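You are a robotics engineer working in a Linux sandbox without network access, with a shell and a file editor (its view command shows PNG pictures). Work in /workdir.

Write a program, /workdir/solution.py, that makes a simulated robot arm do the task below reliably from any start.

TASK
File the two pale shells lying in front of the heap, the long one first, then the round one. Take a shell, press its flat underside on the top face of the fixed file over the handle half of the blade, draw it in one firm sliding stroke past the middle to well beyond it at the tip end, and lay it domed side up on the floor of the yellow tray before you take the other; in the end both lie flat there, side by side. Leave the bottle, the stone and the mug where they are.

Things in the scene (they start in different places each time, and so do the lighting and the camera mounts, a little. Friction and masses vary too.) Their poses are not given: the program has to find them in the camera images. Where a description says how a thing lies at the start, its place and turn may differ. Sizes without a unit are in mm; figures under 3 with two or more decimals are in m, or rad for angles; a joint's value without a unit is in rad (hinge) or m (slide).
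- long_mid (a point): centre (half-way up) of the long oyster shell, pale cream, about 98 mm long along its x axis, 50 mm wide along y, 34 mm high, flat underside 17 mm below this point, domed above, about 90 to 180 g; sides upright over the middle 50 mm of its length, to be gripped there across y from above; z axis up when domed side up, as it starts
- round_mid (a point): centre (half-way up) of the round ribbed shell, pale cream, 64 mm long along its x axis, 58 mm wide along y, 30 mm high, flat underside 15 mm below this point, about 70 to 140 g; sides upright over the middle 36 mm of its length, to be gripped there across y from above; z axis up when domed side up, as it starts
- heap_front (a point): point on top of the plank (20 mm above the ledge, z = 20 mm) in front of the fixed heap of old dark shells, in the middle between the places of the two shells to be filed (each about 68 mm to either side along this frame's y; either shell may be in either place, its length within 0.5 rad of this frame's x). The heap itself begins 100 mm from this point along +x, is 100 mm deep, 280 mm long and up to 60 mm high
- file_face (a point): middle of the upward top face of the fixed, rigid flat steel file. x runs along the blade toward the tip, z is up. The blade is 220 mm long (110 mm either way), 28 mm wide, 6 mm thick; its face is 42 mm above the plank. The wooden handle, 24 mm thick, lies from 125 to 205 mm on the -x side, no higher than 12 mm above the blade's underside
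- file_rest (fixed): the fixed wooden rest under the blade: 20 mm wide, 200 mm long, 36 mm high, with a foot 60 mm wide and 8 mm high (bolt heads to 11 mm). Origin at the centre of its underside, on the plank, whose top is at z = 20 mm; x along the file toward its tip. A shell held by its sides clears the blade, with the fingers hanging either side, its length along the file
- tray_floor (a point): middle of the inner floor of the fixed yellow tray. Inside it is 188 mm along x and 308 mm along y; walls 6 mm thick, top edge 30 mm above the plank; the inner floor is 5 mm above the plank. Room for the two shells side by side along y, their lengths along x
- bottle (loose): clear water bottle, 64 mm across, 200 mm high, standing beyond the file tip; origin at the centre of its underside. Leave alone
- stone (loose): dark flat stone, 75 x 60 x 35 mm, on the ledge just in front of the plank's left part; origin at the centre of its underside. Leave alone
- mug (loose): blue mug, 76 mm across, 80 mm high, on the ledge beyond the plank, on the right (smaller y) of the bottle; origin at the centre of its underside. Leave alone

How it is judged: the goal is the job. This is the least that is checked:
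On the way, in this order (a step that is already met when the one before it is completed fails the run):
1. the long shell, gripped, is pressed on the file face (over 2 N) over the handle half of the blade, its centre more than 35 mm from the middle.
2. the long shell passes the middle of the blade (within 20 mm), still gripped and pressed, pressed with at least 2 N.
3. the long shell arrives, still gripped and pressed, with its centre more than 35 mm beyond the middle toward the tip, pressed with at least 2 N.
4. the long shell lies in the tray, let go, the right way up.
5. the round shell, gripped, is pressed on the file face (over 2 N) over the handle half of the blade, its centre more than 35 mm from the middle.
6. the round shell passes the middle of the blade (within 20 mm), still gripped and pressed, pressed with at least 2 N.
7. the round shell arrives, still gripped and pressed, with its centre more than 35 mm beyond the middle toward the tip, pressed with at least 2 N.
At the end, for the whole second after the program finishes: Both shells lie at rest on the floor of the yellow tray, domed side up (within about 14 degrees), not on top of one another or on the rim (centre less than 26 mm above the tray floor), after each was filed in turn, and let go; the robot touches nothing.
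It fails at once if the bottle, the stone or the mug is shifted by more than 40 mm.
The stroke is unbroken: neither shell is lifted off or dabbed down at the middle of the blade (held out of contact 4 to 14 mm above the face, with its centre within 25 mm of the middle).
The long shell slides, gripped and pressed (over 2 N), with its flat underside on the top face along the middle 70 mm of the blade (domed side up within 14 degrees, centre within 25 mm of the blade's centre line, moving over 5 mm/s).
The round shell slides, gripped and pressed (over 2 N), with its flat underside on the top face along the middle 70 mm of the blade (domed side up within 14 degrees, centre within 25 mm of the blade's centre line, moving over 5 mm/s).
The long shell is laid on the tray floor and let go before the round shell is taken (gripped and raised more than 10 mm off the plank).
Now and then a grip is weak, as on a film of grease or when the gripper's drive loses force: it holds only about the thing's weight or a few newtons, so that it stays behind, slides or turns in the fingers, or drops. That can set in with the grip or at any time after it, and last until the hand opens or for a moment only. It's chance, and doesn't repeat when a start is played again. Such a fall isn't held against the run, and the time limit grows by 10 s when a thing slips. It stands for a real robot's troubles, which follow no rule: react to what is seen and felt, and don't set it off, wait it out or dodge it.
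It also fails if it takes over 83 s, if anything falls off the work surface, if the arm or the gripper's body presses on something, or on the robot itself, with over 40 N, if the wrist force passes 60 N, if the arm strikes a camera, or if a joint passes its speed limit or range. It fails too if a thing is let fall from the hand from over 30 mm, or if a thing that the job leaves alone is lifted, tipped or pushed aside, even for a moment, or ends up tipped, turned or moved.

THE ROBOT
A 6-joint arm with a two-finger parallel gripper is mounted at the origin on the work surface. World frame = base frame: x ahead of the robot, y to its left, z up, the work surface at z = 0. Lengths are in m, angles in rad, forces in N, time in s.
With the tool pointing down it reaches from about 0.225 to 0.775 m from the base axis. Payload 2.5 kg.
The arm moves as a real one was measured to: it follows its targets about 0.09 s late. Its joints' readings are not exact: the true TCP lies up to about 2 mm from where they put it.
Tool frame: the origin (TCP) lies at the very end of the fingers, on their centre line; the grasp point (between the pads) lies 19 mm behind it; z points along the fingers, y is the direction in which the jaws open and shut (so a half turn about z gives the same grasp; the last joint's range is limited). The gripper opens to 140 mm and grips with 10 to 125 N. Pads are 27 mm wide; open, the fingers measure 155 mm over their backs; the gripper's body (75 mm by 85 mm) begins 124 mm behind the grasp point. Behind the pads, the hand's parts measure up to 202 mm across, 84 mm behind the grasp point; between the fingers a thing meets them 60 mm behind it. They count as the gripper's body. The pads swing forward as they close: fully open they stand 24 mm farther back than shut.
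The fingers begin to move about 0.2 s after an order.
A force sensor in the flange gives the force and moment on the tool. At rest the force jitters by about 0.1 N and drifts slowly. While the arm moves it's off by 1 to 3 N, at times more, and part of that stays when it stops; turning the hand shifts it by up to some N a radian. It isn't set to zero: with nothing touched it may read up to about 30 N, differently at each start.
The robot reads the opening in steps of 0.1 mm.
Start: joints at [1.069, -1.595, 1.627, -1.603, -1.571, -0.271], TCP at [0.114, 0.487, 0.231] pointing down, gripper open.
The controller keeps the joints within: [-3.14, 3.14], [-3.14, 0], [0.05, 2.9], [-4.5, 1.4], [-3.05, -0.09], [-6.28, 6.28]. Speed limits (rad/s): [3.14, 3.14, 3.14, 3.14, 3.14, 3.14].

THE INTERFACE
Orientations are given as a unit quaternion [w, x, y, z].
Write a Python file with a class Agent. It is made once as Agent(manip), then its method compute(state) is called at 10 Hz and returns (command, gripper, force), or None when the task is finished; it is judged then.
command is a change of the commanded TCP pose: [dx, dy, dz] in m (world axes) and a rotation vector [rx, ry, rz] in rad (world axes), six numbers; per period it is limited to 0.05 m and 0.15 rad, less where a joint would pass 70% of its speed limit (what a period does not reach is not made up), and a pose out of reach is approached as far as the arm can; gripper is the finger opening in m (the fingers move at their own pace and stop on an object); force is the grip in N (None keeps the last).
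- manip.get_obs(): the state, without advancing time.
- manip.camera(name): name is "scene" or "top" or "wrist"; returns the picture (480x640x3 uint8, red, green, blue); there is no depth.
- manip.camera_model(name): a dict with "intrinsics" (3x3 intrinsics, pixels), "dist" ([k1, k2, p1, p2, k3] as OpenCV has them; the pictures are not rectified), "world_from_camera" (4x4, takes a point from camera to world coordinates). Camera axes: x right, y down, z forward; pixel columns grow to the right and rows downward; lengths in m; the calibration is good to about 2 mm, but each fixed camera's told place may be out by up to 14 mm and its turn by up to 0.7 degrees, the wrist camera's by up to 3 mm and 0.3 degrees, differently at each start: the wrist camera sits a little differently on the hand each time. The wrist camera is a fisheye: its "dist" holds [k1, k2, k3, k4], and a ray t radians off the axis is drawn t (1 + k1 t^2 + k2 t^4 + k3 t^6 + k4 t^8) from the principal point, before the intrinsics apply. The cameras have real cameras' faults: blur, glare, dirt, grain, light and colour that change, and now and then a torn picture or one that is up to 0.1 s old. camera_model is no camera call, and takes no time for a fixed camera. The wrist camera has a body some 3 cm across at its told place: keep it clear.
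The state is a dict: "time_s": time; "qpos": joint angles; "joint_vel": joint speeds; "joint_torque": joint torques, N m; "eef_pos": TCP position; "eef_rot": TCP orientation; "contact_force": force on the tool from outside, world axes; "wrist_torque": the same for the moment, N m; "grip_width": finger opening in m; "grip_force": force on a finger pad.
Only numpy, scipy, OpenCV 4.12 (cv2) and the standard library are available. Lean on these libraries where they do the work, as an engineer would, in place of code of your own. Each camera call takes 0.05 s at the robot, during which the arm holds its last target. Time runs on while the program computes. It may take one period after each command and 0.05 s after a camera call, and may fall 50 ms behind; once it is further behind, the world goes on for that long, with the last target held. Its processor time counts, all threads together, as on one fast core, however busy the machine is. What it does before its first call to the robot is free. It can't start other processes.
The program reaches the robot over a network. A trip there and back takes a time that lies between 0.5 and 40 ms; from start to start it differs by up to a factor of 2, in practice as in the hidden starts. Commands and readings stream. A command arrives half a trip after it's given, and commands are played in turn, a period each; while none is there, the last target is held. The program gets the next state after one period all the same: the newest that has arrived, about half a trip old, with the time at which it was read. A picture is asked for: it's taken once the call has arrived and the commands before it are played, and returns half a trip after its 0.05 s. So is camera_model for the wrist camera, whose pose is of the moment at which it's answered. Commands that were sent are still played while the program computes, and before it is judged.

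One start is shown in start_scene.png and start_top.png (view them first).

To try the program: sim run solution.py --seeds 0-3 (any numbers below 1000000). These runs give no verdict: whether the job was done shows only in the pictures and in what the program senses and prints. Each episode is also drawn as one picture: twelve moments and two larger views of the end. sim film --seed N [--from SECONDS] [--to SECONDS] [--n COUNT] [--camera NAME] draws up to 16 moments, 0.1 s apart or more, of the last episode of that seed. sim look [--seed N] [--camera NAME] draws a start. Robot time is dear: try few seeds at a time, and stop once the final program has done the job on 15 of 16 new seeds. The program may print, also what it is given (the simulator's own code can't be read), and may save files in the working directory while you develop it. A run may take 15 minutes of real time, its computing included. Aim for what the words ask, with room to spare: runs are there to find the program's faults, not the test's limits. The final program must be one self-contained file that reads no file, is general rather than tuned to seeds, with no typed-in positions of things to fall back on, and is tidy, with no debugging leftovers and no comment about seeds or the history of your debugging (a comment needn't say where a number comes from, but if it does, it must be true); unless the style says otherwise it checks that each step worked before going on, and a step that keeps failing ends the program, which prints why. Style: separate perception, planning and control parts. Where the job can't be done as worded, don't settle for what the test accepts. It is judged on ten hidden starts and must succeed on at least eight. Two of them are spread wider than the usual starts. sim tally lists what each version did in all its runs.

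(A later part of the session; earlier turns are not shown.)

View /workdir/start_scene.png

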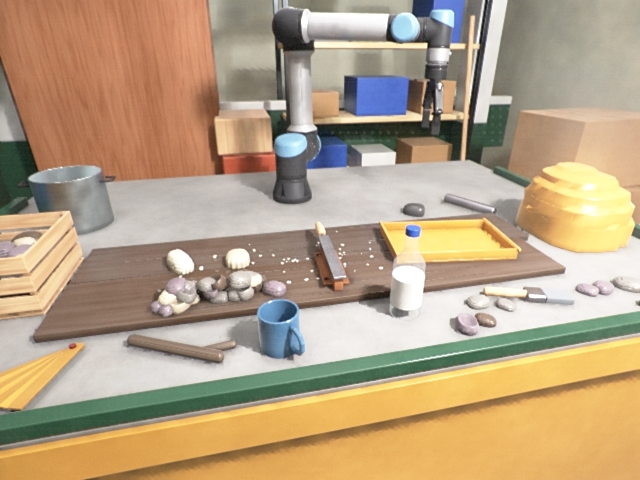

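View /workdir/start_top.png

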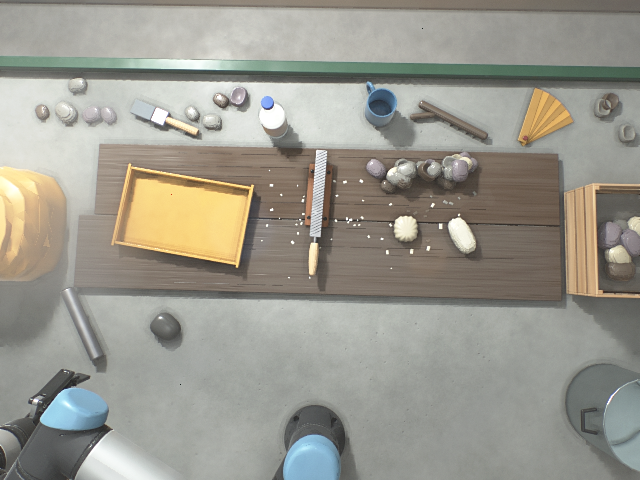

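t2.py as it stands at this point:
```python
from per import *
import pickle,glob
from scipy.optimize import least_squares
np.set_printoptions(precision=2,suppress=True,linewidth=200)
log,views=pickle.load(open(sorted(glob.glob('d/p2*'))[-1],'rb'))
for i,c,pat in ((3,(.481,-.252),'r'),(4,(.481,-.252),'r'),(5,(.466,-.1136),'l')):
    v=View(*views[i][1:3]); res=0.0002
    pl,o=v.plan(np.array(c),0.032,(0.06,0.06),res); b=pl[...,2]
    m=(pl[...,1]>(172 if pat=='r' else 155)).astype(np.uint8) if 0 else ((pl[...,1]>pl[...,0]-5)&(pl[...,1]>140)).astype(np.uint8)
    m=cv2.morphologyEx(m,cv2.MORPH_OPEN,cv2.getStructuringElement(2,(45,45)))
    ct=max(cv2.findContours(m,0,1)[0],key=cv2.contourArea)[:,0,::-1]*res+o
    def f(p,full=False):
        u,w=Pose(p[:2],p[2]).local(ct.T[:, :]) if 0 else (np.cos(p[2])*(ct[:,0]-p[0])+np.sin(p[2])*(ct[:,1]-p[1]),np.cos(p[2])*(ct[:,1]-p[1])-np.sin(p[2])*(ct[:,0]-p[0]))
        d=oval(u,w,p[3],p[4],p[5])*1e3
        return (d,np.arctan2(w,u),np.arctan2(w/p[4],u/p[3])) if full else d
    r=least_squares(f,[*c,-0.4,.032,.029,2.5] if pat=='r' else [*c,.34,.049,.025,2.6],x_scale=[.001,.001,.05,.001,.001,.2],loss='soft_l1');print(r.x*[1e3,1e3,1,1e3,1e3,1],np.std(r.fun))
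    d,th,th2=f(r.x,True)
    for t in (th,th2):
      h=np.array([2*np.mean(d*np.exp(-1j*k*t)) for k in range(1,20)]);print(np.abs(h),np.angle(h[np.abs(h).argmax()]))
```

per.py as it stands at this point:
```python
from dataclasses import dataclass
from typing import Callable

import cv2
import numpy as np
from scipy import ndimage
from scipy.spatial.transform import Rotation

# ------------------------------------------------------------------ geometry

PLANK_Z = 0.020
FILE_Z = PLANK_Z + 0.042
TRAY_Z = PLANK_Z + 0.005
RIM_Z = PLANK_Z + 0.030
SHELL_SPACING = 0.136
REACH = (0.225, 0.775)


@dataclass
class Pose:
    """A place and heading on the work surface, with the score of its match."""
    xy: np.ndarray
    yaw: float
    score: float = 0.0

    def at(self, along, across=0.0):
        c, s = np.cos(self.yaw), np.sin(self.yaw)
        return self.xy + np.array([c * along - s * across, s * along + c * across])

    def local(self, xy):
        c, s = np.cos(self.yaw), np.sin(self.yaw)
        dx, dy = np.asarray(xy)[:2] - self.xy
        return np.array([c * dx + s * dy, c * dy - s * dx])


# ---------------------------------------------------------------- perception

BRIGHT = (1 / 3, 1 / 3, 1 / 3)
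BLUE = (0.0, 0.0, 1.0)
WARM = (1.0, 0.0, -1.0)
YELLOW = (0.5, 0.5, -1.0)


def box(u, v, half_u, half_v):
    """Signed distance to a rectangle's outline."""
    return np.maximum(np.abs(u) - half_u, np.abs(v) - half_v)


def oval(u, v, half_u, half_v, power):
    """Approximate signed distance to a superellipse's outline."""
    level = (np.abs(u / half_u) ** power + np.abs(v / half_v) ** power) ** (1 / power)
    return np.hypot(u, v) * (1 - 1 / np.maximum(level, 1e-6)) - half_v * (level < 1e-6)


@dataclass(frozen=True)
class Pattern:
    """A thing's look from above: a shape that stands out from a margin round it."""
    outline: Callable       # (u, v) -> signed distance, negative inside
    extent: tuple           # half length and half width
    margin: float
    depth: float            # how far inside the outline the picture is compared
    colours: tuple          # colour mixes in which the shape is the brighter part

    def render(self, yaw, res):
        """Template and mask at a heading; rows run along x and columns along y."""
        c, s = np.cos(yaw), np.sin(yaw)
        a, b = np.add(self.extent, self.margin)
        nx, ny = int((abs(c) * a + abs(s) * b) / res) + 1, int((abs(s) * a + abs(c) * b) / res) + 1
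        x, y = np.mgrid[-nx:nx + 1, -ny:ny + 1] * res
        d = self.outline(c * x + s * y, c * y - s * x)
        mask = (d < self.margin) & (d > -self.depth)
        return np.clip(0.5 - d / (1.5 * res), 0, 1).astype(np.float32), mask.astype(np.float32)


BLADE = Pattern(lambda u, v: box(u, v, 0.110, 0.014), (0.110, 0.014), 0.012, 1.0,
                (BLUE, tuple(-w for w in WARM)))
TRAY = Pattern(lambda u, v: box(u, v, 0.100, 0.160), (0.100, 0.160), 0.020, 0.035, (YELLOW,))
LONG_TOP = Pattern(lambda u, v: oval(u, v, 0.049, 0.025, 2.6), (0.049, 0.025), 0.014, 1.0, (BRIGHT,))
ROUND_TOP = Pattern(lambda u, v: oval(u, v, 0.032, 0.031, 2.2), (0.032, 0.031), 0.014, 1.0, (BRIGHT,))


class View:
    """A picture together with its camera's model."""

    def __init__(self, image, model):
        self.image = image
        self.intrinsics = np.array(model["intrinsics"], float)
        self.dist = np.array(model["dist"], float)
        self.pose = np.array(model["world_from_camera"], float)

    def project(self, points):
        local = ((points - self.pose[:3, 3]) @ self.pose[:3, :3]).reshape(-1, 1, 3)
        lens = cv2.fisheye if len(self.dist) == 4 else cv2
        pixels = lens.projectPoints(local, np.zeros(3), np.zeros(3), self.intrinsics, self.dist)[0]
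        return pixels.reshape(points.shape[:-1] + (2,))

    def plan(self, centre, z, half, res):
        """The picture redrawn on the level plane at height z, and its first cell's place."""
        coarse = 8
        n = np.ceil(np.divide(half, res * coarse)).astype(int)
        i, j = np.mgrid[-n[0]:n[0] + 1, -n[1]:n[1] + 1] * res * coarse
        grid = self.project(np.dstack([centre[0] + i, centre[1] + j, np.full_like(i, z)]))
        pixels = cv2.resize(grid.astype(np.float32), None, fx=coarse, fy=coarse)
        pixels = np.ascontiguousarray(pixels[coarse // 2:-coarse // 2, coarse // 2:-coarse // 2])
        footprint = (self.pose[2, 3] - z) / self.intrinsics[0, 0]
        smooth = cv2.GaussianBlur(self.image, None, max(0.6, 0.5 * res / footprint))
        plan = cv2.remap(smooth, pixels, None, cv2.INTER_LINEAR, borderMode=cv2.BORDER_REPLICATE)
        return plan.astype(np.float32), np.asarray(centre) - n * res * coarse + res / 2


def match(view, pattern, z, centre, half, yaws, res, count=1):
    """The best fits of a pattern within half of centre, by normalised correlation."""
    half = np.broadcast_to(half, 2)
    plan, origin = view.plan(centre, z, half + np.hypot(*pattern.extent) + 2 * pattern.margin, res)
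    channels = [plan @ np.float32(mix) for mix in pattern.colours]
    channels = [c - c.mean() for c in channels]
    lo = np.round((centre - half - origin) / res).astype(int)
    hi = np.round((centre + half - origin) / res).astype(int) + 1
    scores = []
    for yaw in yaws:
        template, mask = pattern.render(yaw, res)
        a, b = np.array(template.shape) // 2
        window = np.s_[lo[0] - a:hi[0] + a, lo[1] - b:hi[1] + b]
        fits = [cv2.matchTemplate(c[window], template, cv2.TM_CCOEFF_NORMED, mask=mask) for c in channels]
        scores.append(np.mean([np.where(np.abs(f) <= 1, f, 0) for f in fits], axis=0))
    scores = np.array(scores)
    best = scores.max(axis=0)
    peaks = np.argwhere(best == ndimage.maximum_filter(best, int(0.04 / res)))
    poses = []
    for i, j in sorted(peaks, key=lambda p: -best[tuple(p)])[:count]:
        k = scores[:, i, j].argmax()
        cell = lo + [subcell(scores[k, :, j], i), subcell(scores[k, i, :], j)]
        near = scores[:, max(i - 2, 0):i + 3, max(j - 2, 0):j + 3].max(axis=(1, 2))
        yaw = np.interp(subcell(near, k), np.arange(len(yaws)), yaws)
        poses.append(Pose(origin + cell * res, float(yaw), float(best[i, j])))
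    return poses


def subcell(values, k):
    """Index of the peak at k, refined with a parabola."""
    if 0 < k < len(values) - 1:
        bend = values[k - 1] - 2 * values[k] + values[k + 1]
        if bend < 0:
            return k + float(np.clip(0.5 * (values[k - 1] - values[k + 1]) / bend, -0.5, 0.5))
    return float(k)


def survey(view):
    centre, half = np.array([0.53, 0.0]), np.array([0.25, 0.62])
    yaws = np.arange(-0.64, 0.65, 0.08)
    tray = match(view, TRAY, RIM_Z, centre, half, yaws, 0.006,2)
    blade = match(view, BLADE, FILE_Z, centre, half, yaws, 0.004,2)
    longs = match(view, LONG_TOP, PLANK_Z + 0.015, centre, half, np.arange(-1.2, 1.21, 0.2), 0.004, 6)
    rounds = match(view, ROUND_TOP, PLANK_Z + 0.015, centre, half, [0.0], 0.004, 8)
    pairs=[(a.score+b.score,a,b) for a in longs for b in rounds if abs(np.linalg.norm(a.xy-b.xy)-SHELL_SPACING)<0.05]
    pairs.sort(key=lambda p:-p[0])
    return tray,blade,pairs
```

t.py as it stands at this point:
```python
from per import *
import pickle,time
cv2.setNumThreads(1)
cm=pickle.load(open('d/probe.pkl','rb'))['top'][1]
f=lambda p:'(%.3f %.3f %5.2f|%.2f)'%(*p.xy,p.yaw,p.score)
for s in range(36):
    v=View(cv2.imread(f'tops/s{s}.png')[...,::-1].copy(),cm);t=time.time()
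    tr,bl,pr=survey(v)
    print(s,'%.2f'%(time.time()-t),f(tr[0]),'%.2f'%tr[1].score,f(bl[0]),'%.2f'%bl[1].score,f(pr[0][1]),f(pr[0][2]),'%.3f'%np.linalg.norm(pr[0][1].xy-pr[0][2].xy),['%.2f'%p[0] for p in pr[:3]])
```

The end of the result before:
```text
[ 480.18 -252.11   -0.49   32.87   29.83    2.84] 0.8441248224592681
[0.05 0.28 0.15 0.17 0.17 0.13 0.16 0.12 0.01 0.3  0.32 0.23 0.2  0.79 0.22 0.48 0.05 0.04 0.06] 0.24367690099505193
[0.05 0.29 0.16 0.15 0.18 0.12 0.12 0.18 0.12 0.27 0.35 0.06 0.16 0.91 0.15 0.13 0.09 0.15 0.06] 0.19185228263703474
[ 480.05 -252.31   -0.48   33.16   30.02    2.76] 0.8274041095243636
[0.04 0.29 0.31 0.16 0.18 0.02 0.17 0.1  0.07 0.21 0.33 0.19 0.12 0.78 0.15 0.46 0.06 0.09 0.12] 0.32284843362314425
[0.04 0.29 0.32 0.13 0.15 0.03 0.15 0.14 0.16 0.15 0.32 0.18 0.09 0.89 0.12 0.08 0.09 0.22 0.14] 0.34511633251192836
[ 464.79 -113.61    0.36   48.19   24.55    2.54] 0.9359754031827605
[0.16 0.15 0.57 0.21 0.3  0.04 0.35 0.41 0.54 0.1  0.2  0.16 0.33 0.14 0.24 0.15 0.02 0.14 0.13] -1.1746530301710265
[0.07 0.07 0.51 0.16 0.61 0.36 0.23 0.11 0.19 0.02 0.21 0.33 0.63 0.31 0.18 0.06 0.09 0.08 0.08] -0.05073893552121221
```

```bash
cd /workdir; cat > t2.py <<'E'
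from per import *
import per,pickle,glob,time
from dataclasses import replace
cv2.setNumThreads(1)
log,views=pickle.load(open(sorted(glob.glob('d/p2*'))[-1],'rb'))
def ribbed(u,v): return oval(u,v,.033,.030,2.8)-0.0009*np.cos(14*np.arctan2(v/.030,u/.033))
for col in ((BRIGHT,),(BLUE,),(BLUE,(-.5,-.5,1))):
  L=replace(LONG_TOP,colours=col); R=Pattern(ribbed,(.034,.034),.008,.008,col)
  print(col)
  for i,c,z in ((12,(.528,.357),.04),(5,(.466,-.113),.035),(6,(.466,-.113),.035),(10,(.485,.075),.077)):
    v=View(*views[i][1:3]);print(views[i][0],match(v,L,z,np.array(c),0.03,np.arange(-.8,.8,.1),.002)[0])
  for i in (0,3,4,8):
    v=View(*views[i][1:3]);t=time.time()
    print(views[i][0],match(v,R,.032,np.array([.484,-.251]),0.01,np.arange(-1.57,1.57,.06),.001)[0],time.time()-t)
    print('   ',' '.join('%.2f'%match(v,R,.032,np.array([.484,-.251]),0.01,[y],.001)[0].score for y in np.arange(-1.5,1.57,.1)))
cm=views[0][2]
v=View(cv2.imread(f'tops/s11.png')[...,::-1].copy(),cm);tr,bl,pr=survey(v);print(bl);[print(p) for p in pr[:4]]
E
python3 t2.py
```

```text
((0.3333333333333333, 0.3333333333333333, 0.3333333333333333),)
placed Pose(xy=array([0.5262319 , 0.35906579]), yaw=-0.21962916851043718, score=0.5814548134803772)
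long Pose(xy=array([ 0.4652495 , -0.11383486]), yaw=0.3369826108217236, score=0.888719916343689)
pre Pose(xy=array([ 0.46545296, -0.1146032 ]), yaw=0.3383948296308514, score=0.8031393885612488)
pressed Pose(xy=array([0.48560664, 0.07647327]), yaw=-0.3271491408348085, score=0.6429322957992554)
top Pose(xy=array([ 0.49127305, -0.24869675]), yaw=-0.5103753221034995, score=0.873568058013916) 0.9046313762664795
    0.71 0.72 0.72 0.71 0.73 0.78 0.81 0.81 0.82 0.86 0.87 0.85 0.81 0.80 0.78 0.76 0.73 0.72 0.71 0.71 0.70 0.71 0.72 0.73 0.73 0.73 0.73 0.74 0.74 0.73 0.72
round Pose(xy=array([ 0.48064123, -0.25203502]), yaw=-0.4874508323520413, score=0.6361690759658813) 0.908477783203125
    0.48 0.48 0.48 0.47 0.48 0.52 0.53 0.54 0.55 0.60 0.63 0.61 0.55 0.53 0.53 0.50 0.45 0.45 0.45 0.45 0.45 0.46 0.47 0.48 0.49 0.48 0.49 0.51 0.51 0.50 0.48
round2 Pose(xy=array([ 0.48049677, -0.25228239]), yaw=-0.4814767962694159, score=0.6442219614982605) 0.9170050621032715
    0.49 0.49 0.49 0.48 0.49 0.52 0.54 0.55 0.56 0.60 0.64 0.62 0.57 0.55 0.54 0.51 0.47 0.46 0.46 0.46 0.45 0.46 0.47 0.48 0.49 0.48 0.49 0.51 0.51 0.50 0.49
lifted Pose(xy=array([ 0.48040125, -0.25702123]), yaw=-0.4716037833690634, score=0.8546156883239746) 0.8993678092956543
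    0.68 0.67 0.66 0.64 0.66 0.70 0.73 0.75 0.77 0.81 0.85 0.84 0.80 0.79 0.78 0.75 0.71 0.69 0.68 0.69 0.69 0.69 0.71 0.75 0.76 0.74 0.74 0.75 0.75 0.72 0.69
((0.0, 0.0, 1.0),)
placed Pose(xy=array([0.5266928 , 0.35917578]), yaw=-0.19248790070414562, score=0.7028974890708923)
long Pose(xy=array([ 0.46528762, -0.11375246]), yaw=0.3395843327045437, score=0.9221658706665039)
pre Pose(xy=array([ 0.46546672, -0.11446635]), yaw=0.34174356460571254, score=0.85877525806427)
pressed Pose(xy=array([0.48544098, 0.07665724]), yaw=-0.325599253177643, score=0.646268367767334)
top Pose(xy=array([ 0.49129058, -0.24849512]), yaw=-0.5092817962169638, score=0.8630012273788452) 0.8988504409790039
    0.71 0.72 0.71 0.71 0.73 0.77 0.80 0.80 0.81 0.85 0.86 0.84 0.80 0.79 0.78 0.75 0.72 0.71 0.71 0.70 0.70 0.70 0.71 0.72 0.72 0.72 0.72 0.73 0.74 0.73 0.71
round Pose(xy=array([ 0.48030679, -0.25199635]), yaw=-0.4890589954704037, score=0.6989008784294128) 0.8950052261352539
    0.52 0.53 0.53 0.52 0.53 0.56 0.59 0.60 0.61 0.66 0.70 0.67 0.62 0.60 0.59 0.56 0.52 0.51 0.51 0.51 0.51 0.52 0.53 0.54 0.55 0.55 0.54 0.55 0.55 0.54 0.53
round2 Pose(xy=array([ 0.48028704, -0.25223309]), yaw=-0.4814972159266463, score=0.7118516564369202) 0.8915960788726807
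    0.53 0.53 0.54 0.53 0.54 0.57 0.60 0.61 0.63 0.67 0.71 0.69 0.64 0.62 0.61 0.58 0.54 0.52 0.52 0.53 0.52 0.54 0.54 0.55 0.56 0.55 0.54 0.55 0.56 0.55 0.54
lifted Pose(xy=array([ 0.4803526 , -0.25710899]), yaw=-0.46955682158470063, score=0.8459259271621704) 0.8861408233642578
    0.65 0.65 0.64 0.62 0.64 0.68 0.72 0.73 0.75 0.80 0.84 0.83 0.79 0.78 0.77 0.74 0.70 0.68 0.68 0.69 0.68 0.68 0.71 0.74 0.75 0.73 0.72 0.73 0.73 0.70 0.66
((0.0, 0.0, 1.0), (-0.5, -0.5, 1))
placed Pose(xy=array([0.52687732, 0.35922651]), yaw=-0.18683318197727222, score=0.7592967748641968)
long Pose(xy=array([ 0.46510171, -0.11352964]), yaw=0.3511573433876034, score=0.8996562957763672)
pre Pose(xy=array([ 0.46536732, -0.11411457]), yaw=0.35847752392291987, score=0.8333766460418701)
pressed Pose(xy=array([0.48378238, 0.07732078]), yaw=-0.2984979487955572, score=0.4402604401111603)
top Pose(xy=array([ 0.49200923, -0.24366588]), yaw=-0.5309334152936926, score=0.09880702197551727) 1.7998855113983154
    0.06 0.06 0.06 0.06 0.06 0.07 0.08 0.09 0.10 0.10 0.10 0.10 0.09 0.09 0.09 0.09 0.08 0.08 0.08 0.08 0.09 0.09 0.09 0.09 0.09 0.09 0.09 0.08 0.08 0.07 0.07
round Pose(xy=array([ 0.4798599 , -0.25171366]), yaw=-0.48609108358621506, score=0.775999903678894) 1.7848503589630127
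    0.59 0.60 0.59 0.58 0.59 0.63 0.66 0.67 0.69 0.74 0.78 0.75 0.70 0.69 0.68 0.65 0.60 0.59 0.60 0.61 0.60 0.61 0.63 0.64 0.65 0.64 0.63 0.63 0.63 0.62 0.60
round2 Pose(xy=array([ 0.47982953, -0.25205729]), yaw=-0.48230385720729735, score=0.7870158553123474) 1.8215508460998535
    0.60 0.60 0.60 0.60 0.60 0.63 0.67 0.69 0.71 0.75 0.79 0.76 0.72 0.70 0.69 0.66 0.62 0.60 0.61 0.62 0.61 0.62 0.64 0.65 0.66 0.65 0.64 0.64 0.63 0.62 0.60
lifted Pose(xy=array([ 0.47988246, -0.2605    ]), yaw=-0.013327908366917246, score=0.4578326642513275) 1.7687253952026367
    0.32 0.32 0.32 0.33 0.34 0.36 0.38 0.38 0.40 0.42 0.45 0.45 0.45 0.45 0.45 0.46 0.45 0.44 0.43 0.43 0.44 0.44 0.44 0.44 0.45 0.43 0.40 0.39 0.38 0.36 0.33
[Pose(xy=array([ 0.54319298, -0.0217893 ]), yaw=-0.2851165819168093, score=0.8087573051452637), Pose(xy=array([ 0.49457401, -0.00659783]), yaw=-0.29129233837127705, score=0.7474090456962585)]
(1.3873921036720276, Pose(xy=array([0.4957897 , 0.33013259]), yaw=-0.28408997058868424, score=0.6947854161262512), Pose(xy=array([0.44868495, 0.21763146]), yaw=0.0, score=0.6926066875457764))
(1.3437379598617554, Pose(xy=array([0.4957897 , 0.33013259]), yaw=-0.28408997058868424, score=0.6947854161262512), Pose(xy=array([0.64377858, 0.26371778]), yaw=0.0, score=0.6489525437355042))
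(1.3369030952453613, Pose(xy=array([0.5759616 , 0.14246801]), yaw=-1.2, score=0.644296407699585), Pose(xy=array([0.44868495, 0.21763146]), yaw=0.0, score=0.6926066875457764))
(1.3110042810440063, Pose(xy=array([0.46448712, 0.22204104]), yaw=0.15197364985942816, score=0.6620517373085022), Pose(xy=array([0.64377858, 0.26371778]), yaw=0.0, score=0.6489525437355042))
```

```bash
cd /workdir; cat > t3.py <<'E'
import cv2,numpy as np,time
from scipy import signal
cv2.setNumThreads(1)
for I,T in (((120,120),(100,100)),((70,70),(50,50)),((100,100),(70,50)),((190,350),(64,40))):
  a=np.random.rand(*I).astype('f');t=np.random.rand(*T).astype('f');m=(t>.3).astype('f')
  for n,f in (('mask',lambda:cv2.matchTemplate(a,t,cv2.TM_CCOEFF_NORMED,mask=m)),('nomask',lambda:cv2.matchTemplate(a,t,cv2.TM_CCOEFF_NORMED)),('ccorr',lambda:cv2.matchTemplate(a,t,cv2.TM_CCORR)),('filt',lambda:cv2.filter2D(a,-1,t)),('fft',lambda:signal.fftconvolve(a,t,'valid'))):
    t0=time.time()
    for _ in range(20):f()
    print(I,T,n,'%.2f'%((time.time()-t0)*50))
E
python3 t3.py; python3 -m cProfile -s tottime t2.py | grep -A12 tottime
```

```text
(120, 120) (100, 100) mask 16.02
(120, 120) (100, 100) nomask 3.57
(120, 120) (100, 100) ccorr 3.45
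(120, 120) (100, 100) filt 6.77
(120, 120) (100, 100) fft 0.62
(70, 70) (50, 50) mask 8.58
(70, 70) (50, 50) nomask 2.10
(70, 70) (50, 50) ccorr 2.07
(70, 70) (50, 50) filt 3.52
(70, 70) (50, 50) fft 0.16
(100, 100) (70, 50) mask 11.99
(100, 100) (70, 50) nomask 2.93
(100, 100) (70, 50) ccorr 2.80
(100, 100) (70, 50) filt 4.61
(100, 100) (70, 50) fft 0.24
(190, 350) (64, 40) mask 46.22
(190, 350) (64, 40) nomask 0.86
(190, 350) (64, 40) ccorr 0.50
(190, 350) (64, 40) filt 13.33
(190, 350) (64, 40) fft 0.95
   ncalls  tottime  percall  cumtime  percall filename:lineno(function)
     1665   27.984    0.017   27.984    0.017 {matchTemplate}
      400    0.313    0.001    0.313    0.001 {GaussianBlur}
     1214    0.278    0.000    0.278    0.000 per.py:49(oval)
     1008    0.172    0.000    0.428    0.000 t2.py:6(ribbed)
      400    0.139    0.000   29.530    0.074 per.py:111(match)
     1248    0.113    0.000    0.673    0.001 per.py:64(render)
      400    0.063    0.000    0.063    0.000 {remap}
     1648    0.051    0.000    0.094    0.000 _index_tricks_impl.py:147(__getitem__)
    67/64    0.031    0.000    0.034    0.001 {built-in method _imp.create_dynamic}
     4496    0.028    0.000    0.028    0.000 {method 'astype' of 'numpy.ndarray' objects}
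     1781    0.027    0.000    0.071    0.000 _methods.py:117(_mean)
      380    0.027    0.000    0.027    0.000 {built-in method marshal.loads}
```

```bash
cd /workdir; cat > solution.py <<'E'
"""File the long and then the round shell with one stroke each and lay them in the tray.

Perception  redraws pictures as metric plan views and fits the things' outlines to them:
            the top camera finds them roughly, the wrist camera measures them.
Planning    turns those poses into grasps, the stroke and places in the tray.
Control     holds the motion, grip and force primitives, as generators of commands.
Agent       runs the steps, checks each, and fetches a shell anew when one goes wrong.
"""
from dataclasses import dataclass, replace
from typing import Callable

import cv2
import numpy as np
from scipy import ndimage, signal
from scipy.spatial.transform import Rotation

PERIOD = 0.1
REACH = 0.775

PLANK_Z = 0.020
FILE_Z = PLANK_Z + 0.042
TRAY_Z = PLANK_Z + 0.005
RIM_Z = PLANK_Z + 0.030
HEAP_Z = PLANK_Z + 0.060

BLADE_HALF = np.array([0.110, 0.014])
TRAY_HALF = np.array([0.094, 0.154])
TRAY_WALL = 0.006
SHELL_SPACING = 0.136


class Mishap(Exception):
    """A step went wrong in a way that fetching the shell anew may mend."""


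class Failure(Exception):
    """The job cannot go on."""


@dataclass(frozen=True)
class Pose:
    """A place and heading on the work surface, with the score of the fit that gave it."""
    xy: np.ndarray
    yaw: float
    score: float = 0.0

    def at(self, along, across=0.0):
        """The pose so far ahead and to the left of this one."""
        c, s = np.cos(self.yaw), np.sin(self.yaw)
        return Pose(self.xy + [c * along - s * across, s * along + c * across], self.yaw)

    def local(self, xy):
        """A world point as (along, across) in this frame."""
        c, s = np.cos(self.yaw), np.sin(self.yaw)
        dx, dy = xy - self.xy
        return np.array([c * dx + s * dy, c * dy - s * dx])

    def distance(self, other):
        return float(np.linalg.norm(self.xy - other.xy))


def half_turn(angle):
    """The equivalent heading within a quarter turn of zero, for things with two like ends."""
    return (angle + np.pi / 2) % np.pi - np.pi / 2


# ------------------------------------------------------------------------- perception

BRIGHT = (1 / 3, 1 / 3, 1 / 3)
BLUE = (0.0, 0.0, 1.0)
COOL = (-1.0, 0.0, 1.0)
YELLOW = (0.5, 0.5, -1.0)


def box(u, v, half):
    """Signed distance to a rectangle's outline."""
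    return np.maximum(np.abs(u) - half[0], np.abs(v) - half[1])


def oval(u, v, half, power, ribs=0, rib_depth=0.0):
    """Approximate signed distance to a superellipse with a ribbed edge."""
    angle = np.arctan2(v / half[1], u / half[0])
    c, s = np.cos(angle), np.sin(angle)
    radius = np.hypot(half[0] * c, half[1] * s) / (np.abs(c) ** power + np.abs(s) ** power) ** (1 / power)
    return np.hypot(u, v) - radius - rib_depth * np.cos(ribs * angle)


@dataclass(frozen=True)
class Pattern:
    """A thing's look from above: a shape that is brighter than a margin round it."""
    outline: Callable       # (along, across) -> signed distance, negative inside
    half: tuple             # half length and half width
    margin: float           # how far outside the outline the picture is compared
    depth: float            # how far inside
    colours: tuple          # mixes of red, green and blue in which it is compared

    def render(self, yaw, res):
        """Template and mask at a heading; rows run along x and columns along y."""
        c, s = np.cos(yaw), np.sin(yaw)
        a, b = np.add(self.half, self.margin)
        nx, ny = int((abs(c) * a + abs(s) * b) / res) + 1, int((abs(s) * a + abs(c) * b) / res) + 1
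        x, y = np.mgrid[-nx:nx + 1, -ny:ny + 1] * res
        d = self.outline(c * x + s * y, c * y - s * x)
        return np.clip(0.5 - d / (1.5 * res), 0, 1), ((d < self.margin) & (d > -self.depth)).astype(float)


@dataclass(frozen=True)
class Shell:
    name: str
    length: float
    width: float
    height: float
    pattern: Pattern


BLADE = Pattern(lambda u, v: box(u, v, BLADE_HALF), tuple(BLADE_HALF), 0.012, 0.02, (BLUE, COOL))
TRAY = Pattern(lambda u, v: box(u, v, TRAY_HALF + TRAY_WALL), tuple(TRAY_HALF + TRAY_WALL),
               0.020, 0.035, (YELLOW,))
LONG = Shell("long shell", 0.098, 0.050, 0.034, Pattern(
    lambda u, v: oval(u, v, (0.049, 0.025), 2.6), (0.049, 0.025), 0.010, 0.03, (BLUE,)))
ROUND = Shell("round shell", 0.064, 0.058, 0.030, Pattern(
    lambda u, v: oval(u, v, (0.033, 0.030), 2.8, 14, 0.0009), (0.034, 0.031), 0.010, 0.04, (BLUE,)))
OUTLINE_HEIGHT = 0.013      # of a shell's visible outline above its underside

SEARCH_CENTRE = np.array([0.53, 0.0])       # the arm's reach ahead of the base
SEARCH_HALF = np.array([0.25, 0.62])


class View:
    """A picture together with its camera's model."""

    def __init__(self, image, model):
        self.image = image
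        self.intrinsics = np.array(model["intrinsics"], float)
        self.dist = np.array(model["dist"], float)
        self.pose = np.array(model["world_from_camera"], float)

    def project(self, points):
        local = ((points - self.pose[:3, 3]) @ self.pose[:3, :3]).reshape(-1, 1, 3)
        lens = cv2.fisheye if len(self.dist) == 4 else cv2
        pixels = lens.projectPoints(local, np.zeros(3), np.zeros(3), self.intrinsics, self.dist)[0]
        return pixels.reshape(points.shape[:-1] + (2,))

    def plan(self, centre, z, half, res):
        """The picture redrawn on the level plane at height z, and the place of its first cell."""
        coarse = 8
        n = np.ceil(half / (res * coarse)).astype(int)
        dx, dy = np.mgrid[-n[0]:n[0] + 1, -n[1]:n[1] + 1] * res * coarse
        grid = self.project(np.dstack([centre[0] + dx, centre[1] + dy, np.full_like(dx, z)]))
        pixels = cv2.resize(grid.astype(np.float32), None, fx=coarse, fy=coarse)
        pixels = np.ascontiguousarray(pixels[coarse // 2:-coarse // 2, coarse // 2:-coarse // 2])
        footprint = (self.pose[2, 3] - z) / self.intrinsics[0, 0]
        smooth = cv2.GaussianBlur(self.image, None, max(0.6, 0.4 * res / footprint))
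        plan = cv2.remap(smooth, pixels, None, cv2.INTER_LINEAR, borderMode=cv2.BORDER_REPLICATE)
        return plan.astype(float), centre - n * res * coarse + res / 2


def correlation(image, template, mask):
    """Normalised correlation under a mask; featureless areas score low."""
    def slide(a, kernel):
        return signal.fftconvolve(a, kernel[::-1, ::-1], "valid")

    weight = mask / mask.sum()
    centred = template - (weight * template).sum()
    variance = slide(image ** 2, weight) - slide(image, weight) ** 2
    return slide(image, weight * centred) / np.sqrt((variance + 4.0) * (weight * centred ** 2).sum())


def subcell(values, k):
    """The index of the peak at k, refined with a parabola."""
    if 0 < k < len(values) - 1:
        bend = values[k - 1] - 2 * values[k] + values[k + 1]
        if bend < 0:
            return k + float(np.clip(0.5 * (values[k - 1] - values[k + 1]) / bend, -0.5, 0.5))
    return float(k)


def fit(view, pattern, z, centre, half, yaws, res, count=1):
    """The best poses of a pattern at height z within half of centre, best first."""
    half = np.broadcast_to(half, 2)
    plan, origin = view.plan(centre, z, half + np.hypot(*pattern.half) + 2 * (pattern.margin + res), res)
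    channels = [plan @ mix for mix in pattern.colours]
    lo = np.round((centre - half - origin) / res).astype(int)
    hi = np.round((centre + half - origin) / res).astype(int) + 1
    scores = []
    for yaw in yaws:
        template, mask = pattern.render(yaw, res)
        a, b = np.array(template.shape) // 2
        window = np.s_[lo[0] - a:hi[0] + a, lo[1] - b:hi[1] + b]
        scores.append(np.mean([correlation(c[window], template, mask) for c in channels], axis=0))
    scores = np.array(scores)
    best = scores.max(axis=0)
    peaks = np.argwhere(best == ndimage.maximum_filter(best, int(0.06 / res)))
    poses = []
    for i, j in sorted(peaks, key=lambda p: -best[tuple(p)])[:count]:
        k = scores[:, i, j].argmax()
        cell = lo + [subcell(scores[k, :, j], i), subcell(scores[k, i, :], j)]
        by_yaw = scores[:, max(i - 2, 0):i + 3, max(j - 2, 0):j + 3].max(axis=(1, 2))
        yaw = np.interp(subcell(by_yaw, k), np.arange(len(yaws)), yaws)
        poses.append(Pose(origin + cell * res, float(yaw), float(best[i, j])))
    return poses


def fan(yaw, spread, step):
    """Headings up to spread either side of yaw."""
    n = int(round(spread / step))
    return yaw + step * np.arange(-n, n + 1)


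def spot_tray(top):
    return fit(top, TRAY, RIM_Z, SEARCH_CENTRE, SEARCH_HALF, fan(0, 0.7, 0.1), 0.007)[0]


def spot_blades(top):
    return fit(top, BLADE, FILE_Z, SEARCH_CENTRE, SEARCH_HALF, fan(0, 0.8, 0.08), 0.005, 3)


def spot_shells(top, shell):
    """Places in the top picture where the shell may lie, likeliest first."""
    pattern = replace(shell.pattern, margin=0.014, colours=(BRIGHT,))
    z = PLANK_Z + OUTLINE_HEIGHT
    rough = fit(top, pattern, z, SEARCH_CENTRE, SEARCH_HALF, fan(0, 1.5, 0.3), 0.005, 8)
    fine = [fit(top, pattern, z, p.xy, 0.008, fan(p.yaw, 0.3, 0.1), 0.002)[0] for p in rough]
    return sorted(fine, key=lambda p: -p.score)


def spot_pair(top):
    """The long and the round shell as they start: side by side, lengths across the pair."""
    pairs = []
    rounds = spot_shells(top, ROUND)
    for long in spot_shells(top, LONG):
        for other in rounds:
            dx, dy = other.xy - long.xy
            facing = half_turn(np.arctan2(dy, dx) + np.pi / 2)
            if (abs(long.distance(other) - SHELL_SPACING) < 0.05 and abs(facing) < 0.9
                    and abs(half_turn(long.yaw - facing)) < 0.9):
                pairs.append((long, replace(other, yaw=facing)))
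    return max(pairs, key=lambda p: p[0].score + p[1].score, default=None)


def measure_blade(wrist, guess):
    rough = fit(wrist, BLADE, FILE_Z, guess.xy, 0.06, fan(guess.yaw, 0.12, 0.04), 0.003)[0]
    return fit(wrist, BLADE, FILE_Z, rough.xy, 0.008, fan(rough.yaw, 0.04, 0.01), 0.0015)[0]


def measure_shell(wrist, shell, guess, radius, support, taken):
    """The shell within radius of guess and away from the place taken by the other, or None.

    support(pose) gives the height of the surface that a shell would lie on there.
    """
    rough = fit(wrist, shell.pattern, support(guess) + OUTLINE_HEIGHT, guess.xy, radius,
                fan(guess.yaw, 0.9, 0.15), 0.003, 3)
    fine = [fit(wrist, shell.pattern, support(p) + OUTLINE_HEIGHT, p.xy, 0.015,
                fan(p.yaw, 0.15, 0.05), 0.0015)[0] for p in rough if p.distance(taken) > 0.04]
    best = max(fine, key=lambda p: p.score, default=None)
    if best is None:
        return None
    return fit(wrist, shell.pattern, support(best) + OUTLINE_HEIGHT, best.xy, 0.004,
               fan(guess.yaw, 0.9, 0.06), 0.0012)[0]


# --------------------------------------------------------------------------- planning

GRASP_HEIGHT = 0.003                # TCP above the surface that the shell lies on
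CARRY_Z = HEAP_Z + 0.011            # a carried shell clears the heap, the file and the rim
LOOK_HEIGHT = 0.095                 # TCP above the surface when a thing is measured
STROKE = (-0.058, 0.062)            # along the blade; the long shell stays clear of the handle
SLOT_SPACING = 0.115


@dataclass
class Plan:
    """Where the fixed things and the shells are, and the poses that follow from that."""
    blade: Pose
    tray: Pose
    shells: dict

    def other(self, shell):
        return self.shells[ROUND if shell is LONG else LONG]

    def support(self, pose):
        """Height of the surface under a shell at this pose."""
        if np.all(np.abs(self.blade.local(pose.xy)) < BLADE_HALF + 0.004):
            return FILE_Z
        if np.all(np.abs(self.tray.local(pose.xy)) < TRAY_HALF):
            return TRAY_Z
        return PLANK_Z

    def lies_in_tray(self, shell, pose):
        """Whether the shell is clear of the walls and of the other shell."""
        turn = pose.yaw - self.tray.yaw
        c, s = abs(np.cos(turn)), abs(np.sin(turn))
        extent = np.hypot([c * shell.length, s * shell.length], [s * shell.width, c * shell.width]) / 2
        inside = np.all(np.abs(self.tray.local(pose.xy)) + extent < TRAY_HALF - 0.004)
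        return inside and pose.distance(self.other(shell)) > 0.07

    def slot(self, shell):
        """The long shell goes to the tray's far half, the round one beside it."""
        away = np.sign(self.tray.local(self.blade.xy)[1]) * -1
        along, across = 0.0, away * SLOT_SPACING / 2
        if shell is ROUND:
            along, taken = self.tray.local(self.other(shell).xy)
            along = np.clip(along, -0.03, 0.03)
            across = np.clip(taken - np.copysign(SLOT_SPACING, taken), -0.095, 0.095)
        slot = self.tray.at(along, across)
        radius = np.linalg.norm(slot.xy)
        excess = np.clip(radius - (REACH - 0.03), 0, 0.035)
        return replace(slot, xy=slot.xy * (1 - excess / radius))


def viewpoints(pose):
    """Hand poses for looking at a thing; the later ones shift glare and the hand's shadow."""
    return [pose, replace(pose.at(-0.03), yaw=pose.yaw + 0.5), replace(pose.at(-0.03), yaw=pose.yaw - 0.5)]


def out_of_view(pose):
    """A hand pose near the base, from which the arm hides little from the top camera."""
    return Pose(pose.xy * 0.30 / np.linalg.norm(pose.xy), pose.yaw)


# ---------------------------------------------------------------------------- control

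OPEN = 0.140
GRIP_FORCE = 60.0
PRESS_FORCE = 13.0
FORCE_GAIN = 2e-5           # m per N and period, for a contact of some 10 to 20 N/mm
STROKE_SPEED = 0.06


def ease(count):
    """Shares of a move after each of count periods, starting and ending at rest."""
    t = np.arange(1, count + 1) / count
    return t * t * (3 - 2 * t)


class Arm:
    """Primitives for a hand that points down. Each yields one command per period."""

    def __init__(self, state):
        self.state = state
        self.opening = OPEN
        self.held_width = None
        self.force_zero = 0.0
        self.adopt_pose()

    def adopt_pose(self):
        """Take the measured pose as the commanded one."""
        self.position = np.array(self.state["eef_pos"], float)
        self.rotation = Rotation.from_quat(self.state["eef_rot"], scalar_first=True)

    @property
    def pose(self):
        """The measured place and heading of the hand."""
        ahead = Rotation.from_quat(self.state["eef_rot"], scalar_first=True).apply([1, 0, 0])
        return Pose(np.array(self.state["eef_pos"][:2]), float(np.arctan2(ahead[1], ahead[0])))

    @property
    def height(self):
        return self.state["eef_pos"][2]

    @property
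    def push(self):
        """The upward force on the tool since the last tare."""
        return self.state["contact_force"][2] - self.force_zero

    def step(self, position, rotation=None):
        rotation = self.rotation if rotation is None else rotation
        command = np.r_[position - self.position, (rotation * self.rotation.inv()).as_rotvec()]
        self.position, self.rotation = np.array(position), rotation
        yield command, self.opening, GRIP_FORCE
        if self.held_width is not None and self.state["grip_width"] < self.held_width - 0.010:
            self.held_width = None
            raise Mishap("it slipped out of the fingers")

    def wait(self, periods):
        for _ in range(periods):
            yield from self.step(self.position)

    def path(self, pose, z, speed):
        """Eased waypoints from the commanded pose to the given one, at the given top speed."""
        start, shift, rotation = self.position, np.r_[pose.xy, z] - self.position, self.rotation
        turn = (Rotation.from_euler("xz", [np.pi, pose.yaw]) * rotation.inv()).as_rotvec()
        seconds = max(np.linalg.norm(shift) / speed, np.linalg.norm(turn) / 1.2, 0.2) * 1.5
        return [(start + share * shift, Rotation.from_rotvec(share * turn) * rotation)
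                for share in ease(int(np.ceil(seconds / PERIOD)))]

    def move(self, pose, z, speed=0.4):
        for waypoint in self.path(pose, z, speed):
            yield from self.step(*waypoint)

    def reach(self, pose, z, speed=0.4):
        """Move, come to rest, and make up for any part of the way that was cut short."""
        for _ in range(2):
            yield from self.move(pose, z, speed)
            yield from self.wait(2)
            if np.linalg.norm(self.state["eef_pos"] - self.position) < 0.003:
                return
            yield from self.wait(2)
            self.adopt_pose()

    def rise(self, z, speed=0.25):
        if z > self.position[2] + 0.001:
            yield from self.move(replace(self.pose, xy=self.position[:2]), z, speed)

    def tare(self):
        readings = []
        for _ in range(2):
            yield from self.wait(1)
            readings.append(self.state["contact_force"][2])
        self.force_zero = np.mean(readings)

    def lower(self, floor, stride):
        """Go down by stride a period to floor; stop and return True on touching something."""
        while self.position[2] > floor + 1e-6:
            yield from self.step(self.position - [0, 0, min(stride, self.position[2] - floor)])
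            if self.push > 4.0:
                yield from self.step(np.r_[self.position[:2], self.height - 0.0002])
                return True
        yield from self.wait(1)
        return self.push > 4.0

    def force_correction(self):
        return float(np.clip(FORCE_GAIN * (self.push - PRESS_FORCE), -0.0004, 0.0004))

    def press(self, floor):
        """Build up the pressing force without going below floor."""
        steady = 0
        for _ in range(25):
            steady = steady + 1 if abs(self.push - PRESS_FORCE) < 3.5 else 0
            if steady == 2:
                return
            if self.height < floor:
                break
            yield from self.step(self.position + [0, 0, self.force_correction()])
        raise Mishap("it gave way when pressed on the file")

    def slide(self, pose):
        """Draw the pressed shell to pose, holding the pressing force."""
        level, slack = self.height, 0
        waypoints = self.path(pose, self.position[2], STROKE_SPEED * 1.3)
        for position, rotation in waypoints + waypoints[-1:] * 2:
            z = self.position[2] + self.force_correction()
            yield from self.step(np.r_[position[:2], z], rotation)
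            slack = slack + 1 if self.push < 0.55 * PRESS_FORCE else 0
            if slack == 2 or self.push < 0.3 * PRESS_FORCE or abs(self.height - level) > 0.003:
                raise Mishap("it slipped during the stroke")

    def set_opening(self, opening):
        """Order an opening and wait until the fingers have stopped."""
        self.held_width, self.opening = None, opening
        yield from self.wait(3)
        for _ in range(15):
            before = self.state["grip_width"]
            yield from self.wait(1)
            if abs(self.state["grip_width"] - before) < 0.0005:
                return

    def grip(self, width):
        yield from self.set_opening(0.0)
        found = self.state["grip_width"]
        if abs(found - width) > 0.008:
            raise Mishap(f"the fingers closed to {found * 1000:.0f} mm, not to its width")
        if self.state["grip_force"] < 0.4 * GRIP_FORCE:
            raise Mishap("the grip is weak")
        self.held_width = found

    def release(self, width):
        """Open a little beyond the given width, or keep a wider opening."""
        yield from self.set_opening(max(self.opening, max(width, self.state["grip_width"]) + 0.020))


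# ------------------------------------------------------------------------------- task

ATTEMPTS = 5
GOOD_FIT = 0.68             # taken at once
FAIR_FIT = 0.50             # taken if no viewpoint gives a better one
SEAT_TOLERANCE = 0.003      # of the height at which a held shell meets the file


class Agent:
    def __init__(self, manip):
        cv2.setNumThreads(1)
        self.manip = manip
        self.arm = None
        self.plan = None
        self.top_error = None
        self.job = self.run()

    def compute(self, state):
        if self.arm is None:
            self.arm = Arm(state)
        self.arm.state = state
        return next(self.job, None)

    def report(self, text):
        print(f"{self.arm.state['time_s']:5.1f} s  {text}")

    def look(self, camera):
        return View(self.manip.camera(camera), self.manip.camera_model(camera))

    def run(self):
        try:
            yield from self.survey()
            for shell in (LONG, ROUND):
                yield from self.handle(shell)
            self.report("done: both shells are filed and lie in the tray")
        except Failure as reason:
            self.report(f"stopped: {reason}")

    def survey(self):
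        """Find everything from above, then measure the blade, which shows the top camera's error."""
        for _ in range(ATTEMPTS):
            top = self.look("top")
            tray, blades, pair = spot_tray(top), spot_blades(top), spot_pair(top)
            if pair and min(p.score for p in (tray, blades[0], *pair)) > FAIR_FIT:
                break
            yield from self.arm.wait(3)
        else:
            raise Failure("the top camera does not show the tray, the file and both shells")
        for guess in blades:
            blade = yield from self.inspect(guess, FILE_Z, measure_blade)
            if blade:
                break
        else:
            raise Failure("the wrist camera does not show the file")
        self.top_error = guess.xy - blade.xy if blade.distance(guess) < 0.035 else np.zeros(2)
        self.plan = Plan(blade, self.corrected(tray), dict(zip((LONG, ROUND), map(self.corrected, pair))))

    def corrected(self, pose):
        return replace(pose, xy=pose.xy - self.top_error)

    def inspect(self, guess, surface, measure):
        """Measure a thing with the wrist camera, from several sides if need be; None if unseen."""
        best, aim, queue = None, guess, viewpoints(guess)
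        for _ in range(4):
            yield from self.arm.reach(queue.pop(0), surface + LOOK_HEIGHT)
            pose = measure(self.look("wrist"), aim)
            if pose and pose.score > FAIR_FIT:
                if aim is guess and pose.distance(aim) > 0.03:
                    best, aim, queue = replace(pose, score=FAIR_FIT), pose, viewpoints(pose)
                elif pose.score > GOOD_FIT:
                    return pose
                elif best is None or pose.score > best.score:
                    best = pose
            if not queue:
                break
        return best

    def find(self, shell, radius):
        """Locate the shell near its last known place, or else anywhere."""
        plan = self.plan

        def inspect(guess, within):
            return self.inspect(guess, plan.support(guess), lambda view, aim: measure_shell(
                view, shell, aim, within, plan.support, plan.other(shell)))

        self.arm.opening = OPEN
        pose = yield from inspect(plan.shells[shell], radius)
        if pose is None:
            yield from self.arm.reach(out_of_view(self.arm.pose), FILE_Z + LOOK_HEIGHT)
            guesses = map(self.corrected, spot_shells(self.look("top"), shell))
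            for guess in [g for g in guesses if g.distance(plan.other(shell)) > 0.04
                          and np.linalg.norm(g.xy) < REACH][:2]:
                pose = yield from inspect(replace(guess, yaw=half_turn(guess.yaw)), 0.03)
                if pose:
                    break
            else:
                raise Failure(f"the {shell.name} is nowhere to be seen")
        plan.shells[shell] = replace(pose, yaw=half_turn(pose.yaw))
        return plan.shells[shell]

    def handle(self, shell):
        """File one shell and lay it in the tray, fetching it anew after each mishap."""
        arm, plan = self.arm, self.plan
        filed = False
        pose = yield from self.find(shell, 0.03)
        for attempt in range(ATTEMPTS):
            radius = 0.03
            try:
                underside = yield from self.pick(shell, pose, 0.028 if attempt < 2 else 0.018)
                if not filed:
                    underside = yield from self.file(underside, plan.support(pose) == FILE_Z)
                    filed = True
                    self.report(f"{shell.name} filed")
                yield from self.lay(shell, underside)
            except Mishap as mishap:
                self.report(f"{shell.name}: {mishap}")
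                radius = 0.08
            plan.shells[shell] = arm.pose
            yield from arm.release(shell.width)
            yield from arm.rise(max(CARRY_Z, plan.support(arm.pose) + LOOK_HEIGHT))
            pose = yield from self.find(shell, radius)
            if filed and plan.lies_in_tray(shell, pose):
                self.report(f"{shell.name} lies in the tray")
                return
        raise Failure(f"the {shell.name} could not be filed and laid down in {ATTEMPTS} attempts")

    def pick(self, shell, pose, play):
        """Grip the shell where it lies; returns how far its underside is below the TCP."""
        arm, surface = self.arm, self.plan.support(pose)
        arm.opening = shell.width + play
        beside_file = abs(self.plan.blade.local(pose.xy)[1]) < 0.08
        yield from arm.reach(pose, max(surface + shell.height + 0.004, beside_file * (FILE_Z + 0.006)), 0.2)
        yield from arm.tare()
        blocked = yield from arm.lower(surface + GRASP_HEIGHT, 0.002)
        if blocked and arm.height > surface + 0.012:
            raise Mishap("the fingers met something on the way down")
        if blocked:
            yield from arm.rise(arm.height + 0.002)
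        yield from arm.grip(shell.width)
        return arm.height - surface

    def file(self, underside, on_blade):
        """Press the held shell on the handle half and draw it to the tip half."""
        arm = self.arm
        start, end = (self.plan.blade.at(along) for along in STROKE)
        contact = FILE_Z + underside
        if not on_blade:
            yield from arm.rise(CARRY_Z)
            yield from arm.reach(start, CARRY_Z, 0.3)
            yield from arm.tare()
            if not (yield from arm.lower(contact + 0.002, 0.0012)):
                yield from arm.lower(contact - SEAT_TOLERANCE, 0.0006)
        yield from arm.press(contact - SEAT_TOLERANCE)
        if abs(arm.height - contact) > SEAT_TOLERANCE:
            raise Mishap("it has shifted in the fingers")
        if on_blade:
            yield from arm.slide(start)
        yield from arm.slide(end)
        return arm.height - FILE_Z

    def lay(self, shell, underside):
        """Carry the held shell to its place and set it down on the tray's floor."""
        arm, slot = self.arm, self.plan.slot(shell)
        contact = TRAY_Z + underside
        yield from arm.rise(CARRY_Z)
        yield from arm.move(slot, CARRY_Z, 0.3)
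        yield from arm.reach(slot, contact + 0.020, 0.15)
        yield from arm.tare()
        yield from arm.lower(contact - 0.004, 0.0012)
E
cat > t.py <<'E'
from solution import *
import pickle,time
cv2.setNumThreads(1)
cm=pickle.load(open('d/probe.pkl','rb'))['top'][1]
f=lambda p:'(%.3f %.3f %5.2f|%.2f)'%(*p.xy,p.yaw,p.score)
for s in range(36):
    v=View(cv2.imread(f'tops/s{s}.png')[...,::-1].copy(),cm);t=time.time()
    tr,bl,pr=spot_tray(v),spot_blades(v),spot_pair(v)
    print(s,'%.2f'%(time.time()-t),f(tr),f(bl[0]),'%.2f'%bl[1].score,f(pr[0]),f(pr[1]))
E
python3 t.py
cat > mkdev.py <<'E'
import sys
src=open('solution.py').read()
src+='''
import pickle as _p, time as _t
_Base=Agent
for _n in ('measure_blade','measure_shell'):
    def _w(f,n=_n):
        def g(*a):
            r=f(*a); print('      ',n,None if r is None else '%.4f %.4f %.3f | %.2f'%(*r.xy,r.yaw,r.score)); return r
        return g
    globals()[_n]=_w(globals()[_n])
class Agent(_Base):
    def __init__(s,m):
        super().__init__(m); s.log=[]; s.views=[]
    def look(s,c):
        v=super().look(c); s.views.append((c,s.arm.state['time_s'],v.image,dict(intrinsics=v.intrinsics,dist=v.dist,world_from_camera=v.pose))); return v
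    def where(s):
        g,n=s.job,[]
        while g is not None and hasattr(g,'gi_code'): n.append(g.gi_code.co_name); g=g.gi_yieldfrom
        return n
    def inject(s,st,r): return r
    def compute(s,st):
        r=super().compute(st)
        if r is not None: r=s.inject(st,r)
        s.log.append(dict(st,cmd=s.arm.position.copy(),push=s.arm.push,tag='/'.join(s.where()[1:-1])))
        if r is None:
            n='d/run_%d.pkl'%int(_t.time()*10); _p.dump((s.log,s.views),open(n,'wb')); print(n)
        return r
'''
if len(sys.argv)>1: src+=open(sys.argv[1]).read()
open('dev.py','w').write(src)
E
python3 mkdev.py
```

```text
0 0.82 (0.532 0.301 -0.21|0.87) (0.555 0.058 -0.30|0.78) 0.46 (0.477 -0.109  0.33|0.92) (0.491 -0.249  0.10|0.92)
1 0.43 (0.567 0.317  0.02|0.91) (0.505 -0.029  0.28|0.84) 0.66 (0.518 -0.387 -0.42|0.90) (0.533 -0.255 -0.11|0.88)
2 0.40 (0.610 0.292 -0.18|0.90) (0.534 -0.067 -0.27|0.78) 0.42 (0.468 -0.277 -0.03|0.90) (0.407 -0.393 -0.49|0.90)
3 0.39 (0.562 0.186 -0.02|0.93) (0.619 -0.152  0.01|0.81) 0.43 (0.475 -0.377 -0.49|0.94) (0.503 -0.248 -0.22|0.89)
4 0.44 (0.497 0.320 -0.04|0.90) (0.518 0.057 -0.28|0.79) 0.51 (0.445 -0.163  0.77|0.85) (0.490 -0.296  0.33|0.89)
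5 0.40 (0.549 -0.289 -0.11|0.91) (0.606 -0.014 -0.13|0.82) 0.49 (0.500 0.311 -0.08|0.84) (0.510 0.450 -0.07|0.82)
6 0.40 (0.591 -0.219  0.11|0.93) (0.566 0.078 -0.09|0.83) 0.45 (0.556 0.371 -0.47|0.86) (0.514 0.240 -0.31|0.82)
7 0.40 (0.563 0.343 -0.12|0.90) (0.578 -0.001 -0.21|0.80) 0.46 (0.513 -0.255  0.55|0.93) (0.533 -0.389  0.15|0.91)
8 0.40 (0.498 -0.356 -0.13|0.90) (0.582 0.022  0.14|0.84) 0.56 (0.499 0.418 -0.57|0.83) (0.470 0.283 -0.21|0.80)
9 0.38 (0.571 -0.264 -0.17|0.91) (0.594 -0.016  0.17|0.82) 0.45 (0.476 0.465 -0.11|0.77) (0.487 0.326  0.08|0.80)
10 0.40 (0.525 0.308 -0.10|0.93) (0.583 0.042 -0.25|0.84) 0.49 (0.522 -0.217 -0.29|0.90) (0.531 -0.353  0.07|0.92)
11 0.39 (0.523 -0.400  0.00|0.85) (0.544 -0.021 -0.28|0.80) 0.75 (0.495 0.330 -0.30|0.67) (0.449 0.217 -0.38|0.67)
12 0.38 (0.595 0.338 -0.00|0.92) (0.604 0.033 -0.21|0.82) 0.52 (0.530 -0.214 -0.19|0.92) (0.536 -0.349  0.05|0.91)
13 0.39 (0.574 0.314  0.11|0.84) (0.615 -0.007 -0.14|0.79) 0.51 (0.550 -0.217 -0.15|0.89) (0.515 -0.345 -0.27|0.91)
14 0.39 (0.505 -0.399 -0.21|0.91) (0.636 0.107  0.18|0.77) 0.56 (0.532 0.261 -0.03|0.78) (0.499 0.385  0.26|0.83)
15 0.40 (0.505 -0.411  0.11|0.94) (0.566 -0.033 -0.30|0.83) 0.46 (0.538 0.259 -0.36|0.84) (0.481 0.141 -0.45|0.83)
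16 0.40 (0.563 0.249  0.09|0.90) (0.508 0.014 -0.09|0.79) 0.40 (0.455 -0.356  0.53|0.93) (0.481 -0.495  0.18|0.94)
17 0.39 (0.539 -0.291  0.01|0.94) (0.566 0.026 -0.11|0.82) 0.43 (0.465 0.295  0.15|0.84) (0.461 0.152 -0.03|0.86)
18 0.40 (0.576 -0.285  0.06|0.93) (0.498 0.053 -0.29|0.81) 0.51 (0.586 0.345  0.21|0.79) (0.572 0.211 -0.11|0.78)
19 0.39 (0.501 -0.353 -0.03|0.91) (0.593 0.016 -0.28|0.75) 0.46 (0.513 0.243 -0.08|0.84) (0.518 0.378 -0.04|0.81)
20 0.39 (0.493 -0.272 -0.10|0.95) (0.527 -0.030  0.01|0.82) 0.50 (0.480 0.258  0.11|0.88) (0.449 0.131 -0.24|0.87)
21 0.39 (0.542 -0.242  0.08|0.94) (0.457 0.037 -0.24|0.81) 0.45 (0.428 0.331 -0.72|0.86) (0.481 0.456 -0.39|0.86)
22 0.39 (0.528 -0.335 -0.19|0.87) (0.582 -0.017  0.08|0.89) 0.49 (0.474 0.257  0.29|0.89) (0.431 0.383  0.33|0.87)
23 0.39 (0.511 0.275 -0.10|0.95) (0.495 -0.087 -0.26|0.79) 0.47 (0.524 -0.316 -0.27|0.91) (0.493 -0.440 -0.24|0.90)
24 0.39 (0.483 0.233 -0.08|0.89) (0.504 -0.003 -0.03|0.76) 0.49 (0.415 -0.171 -0.27|0.89) (0.450 -0.303  0.26|0.91)
25 0.48 (0.568 0.311  0.19|0.91) (0.562 -0.035 -0.07|0.80) 0.53 (0.534 -0.245  0.18|0.89) (0.544 -0.376  0.08|0.90)
26 0.47 (0.572 -0.276 -0.10|0.93) (0.531 0.035  0.10|0.83) 0.52 (0.543 0.296 -0.08|0.81) (0.543 0.428  0.00|0.78)
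27 0.44 (0.552 0.380 -0.17|0.88) (0.622 0.063 -0.14|0.83) 0.49 (0.513 -0.300 -0.42|0.90) (0.414 -0.384 -0.86|0.89)
28 0.42 (0.511 0.360  0.10|0.90) (0.594 0.077 -0.31|0.81) 0.50 (0.509 -0.367 -0.23|0.90) (0.474 -0.235  0.26|0.87)
29 0.40 (0.496 0.196  0.06|0.87) (0.535 -0.097 -0.14|0.80) 0.53 (0.458 -0.368  0.12|0.92) (0.407 -0.503 -0.36|0.94)
30 0.41 (0.539 -0.318  0.08|0.87) (0.474 -0.021  0.07|0.84) 0.51 (0.503 0.151 -0.02|0.84) (0.501 0.284  0.02|0.85)
31 0.43 (0.548 0.165  0.16|0.88) (0.594 -0.063 -0.05|0.72) 0.40 (0.515 -0.226 -0.36|0.90) (0.499 -0.358 -0.12|0.90)
32 0.53 (0.630 -0.357  0.02|0.89) (0.564 0.002 -0.09|0.80) 0.45 (0.479 0.359  0.35|0.80) (0.511 0.221  0.23|0.83)
33 0.43 (0.575 0.389 -0.21|0.89) (0.568 -0.092 -0.18|0.83) 0.45 (0.456 -0.344  0.34|0.94) (0.444 -0.475 -0.09|0.93)
34 0.43 (0.564 -0.368  0.03|0.91) (0.594 -0.046  0.06|0.75) 0.46 (0.501 0.356  0.47|0.81) (0.503 0.219  0.01|0.83)
35 0.44 (0.522 -0.353 -0.13|0.88) (0.551 0.032  0.27|0.79) 0.53 (0.514 0.281 -0.37|0.81) (0.491 0.410  0.17|0.81)
```

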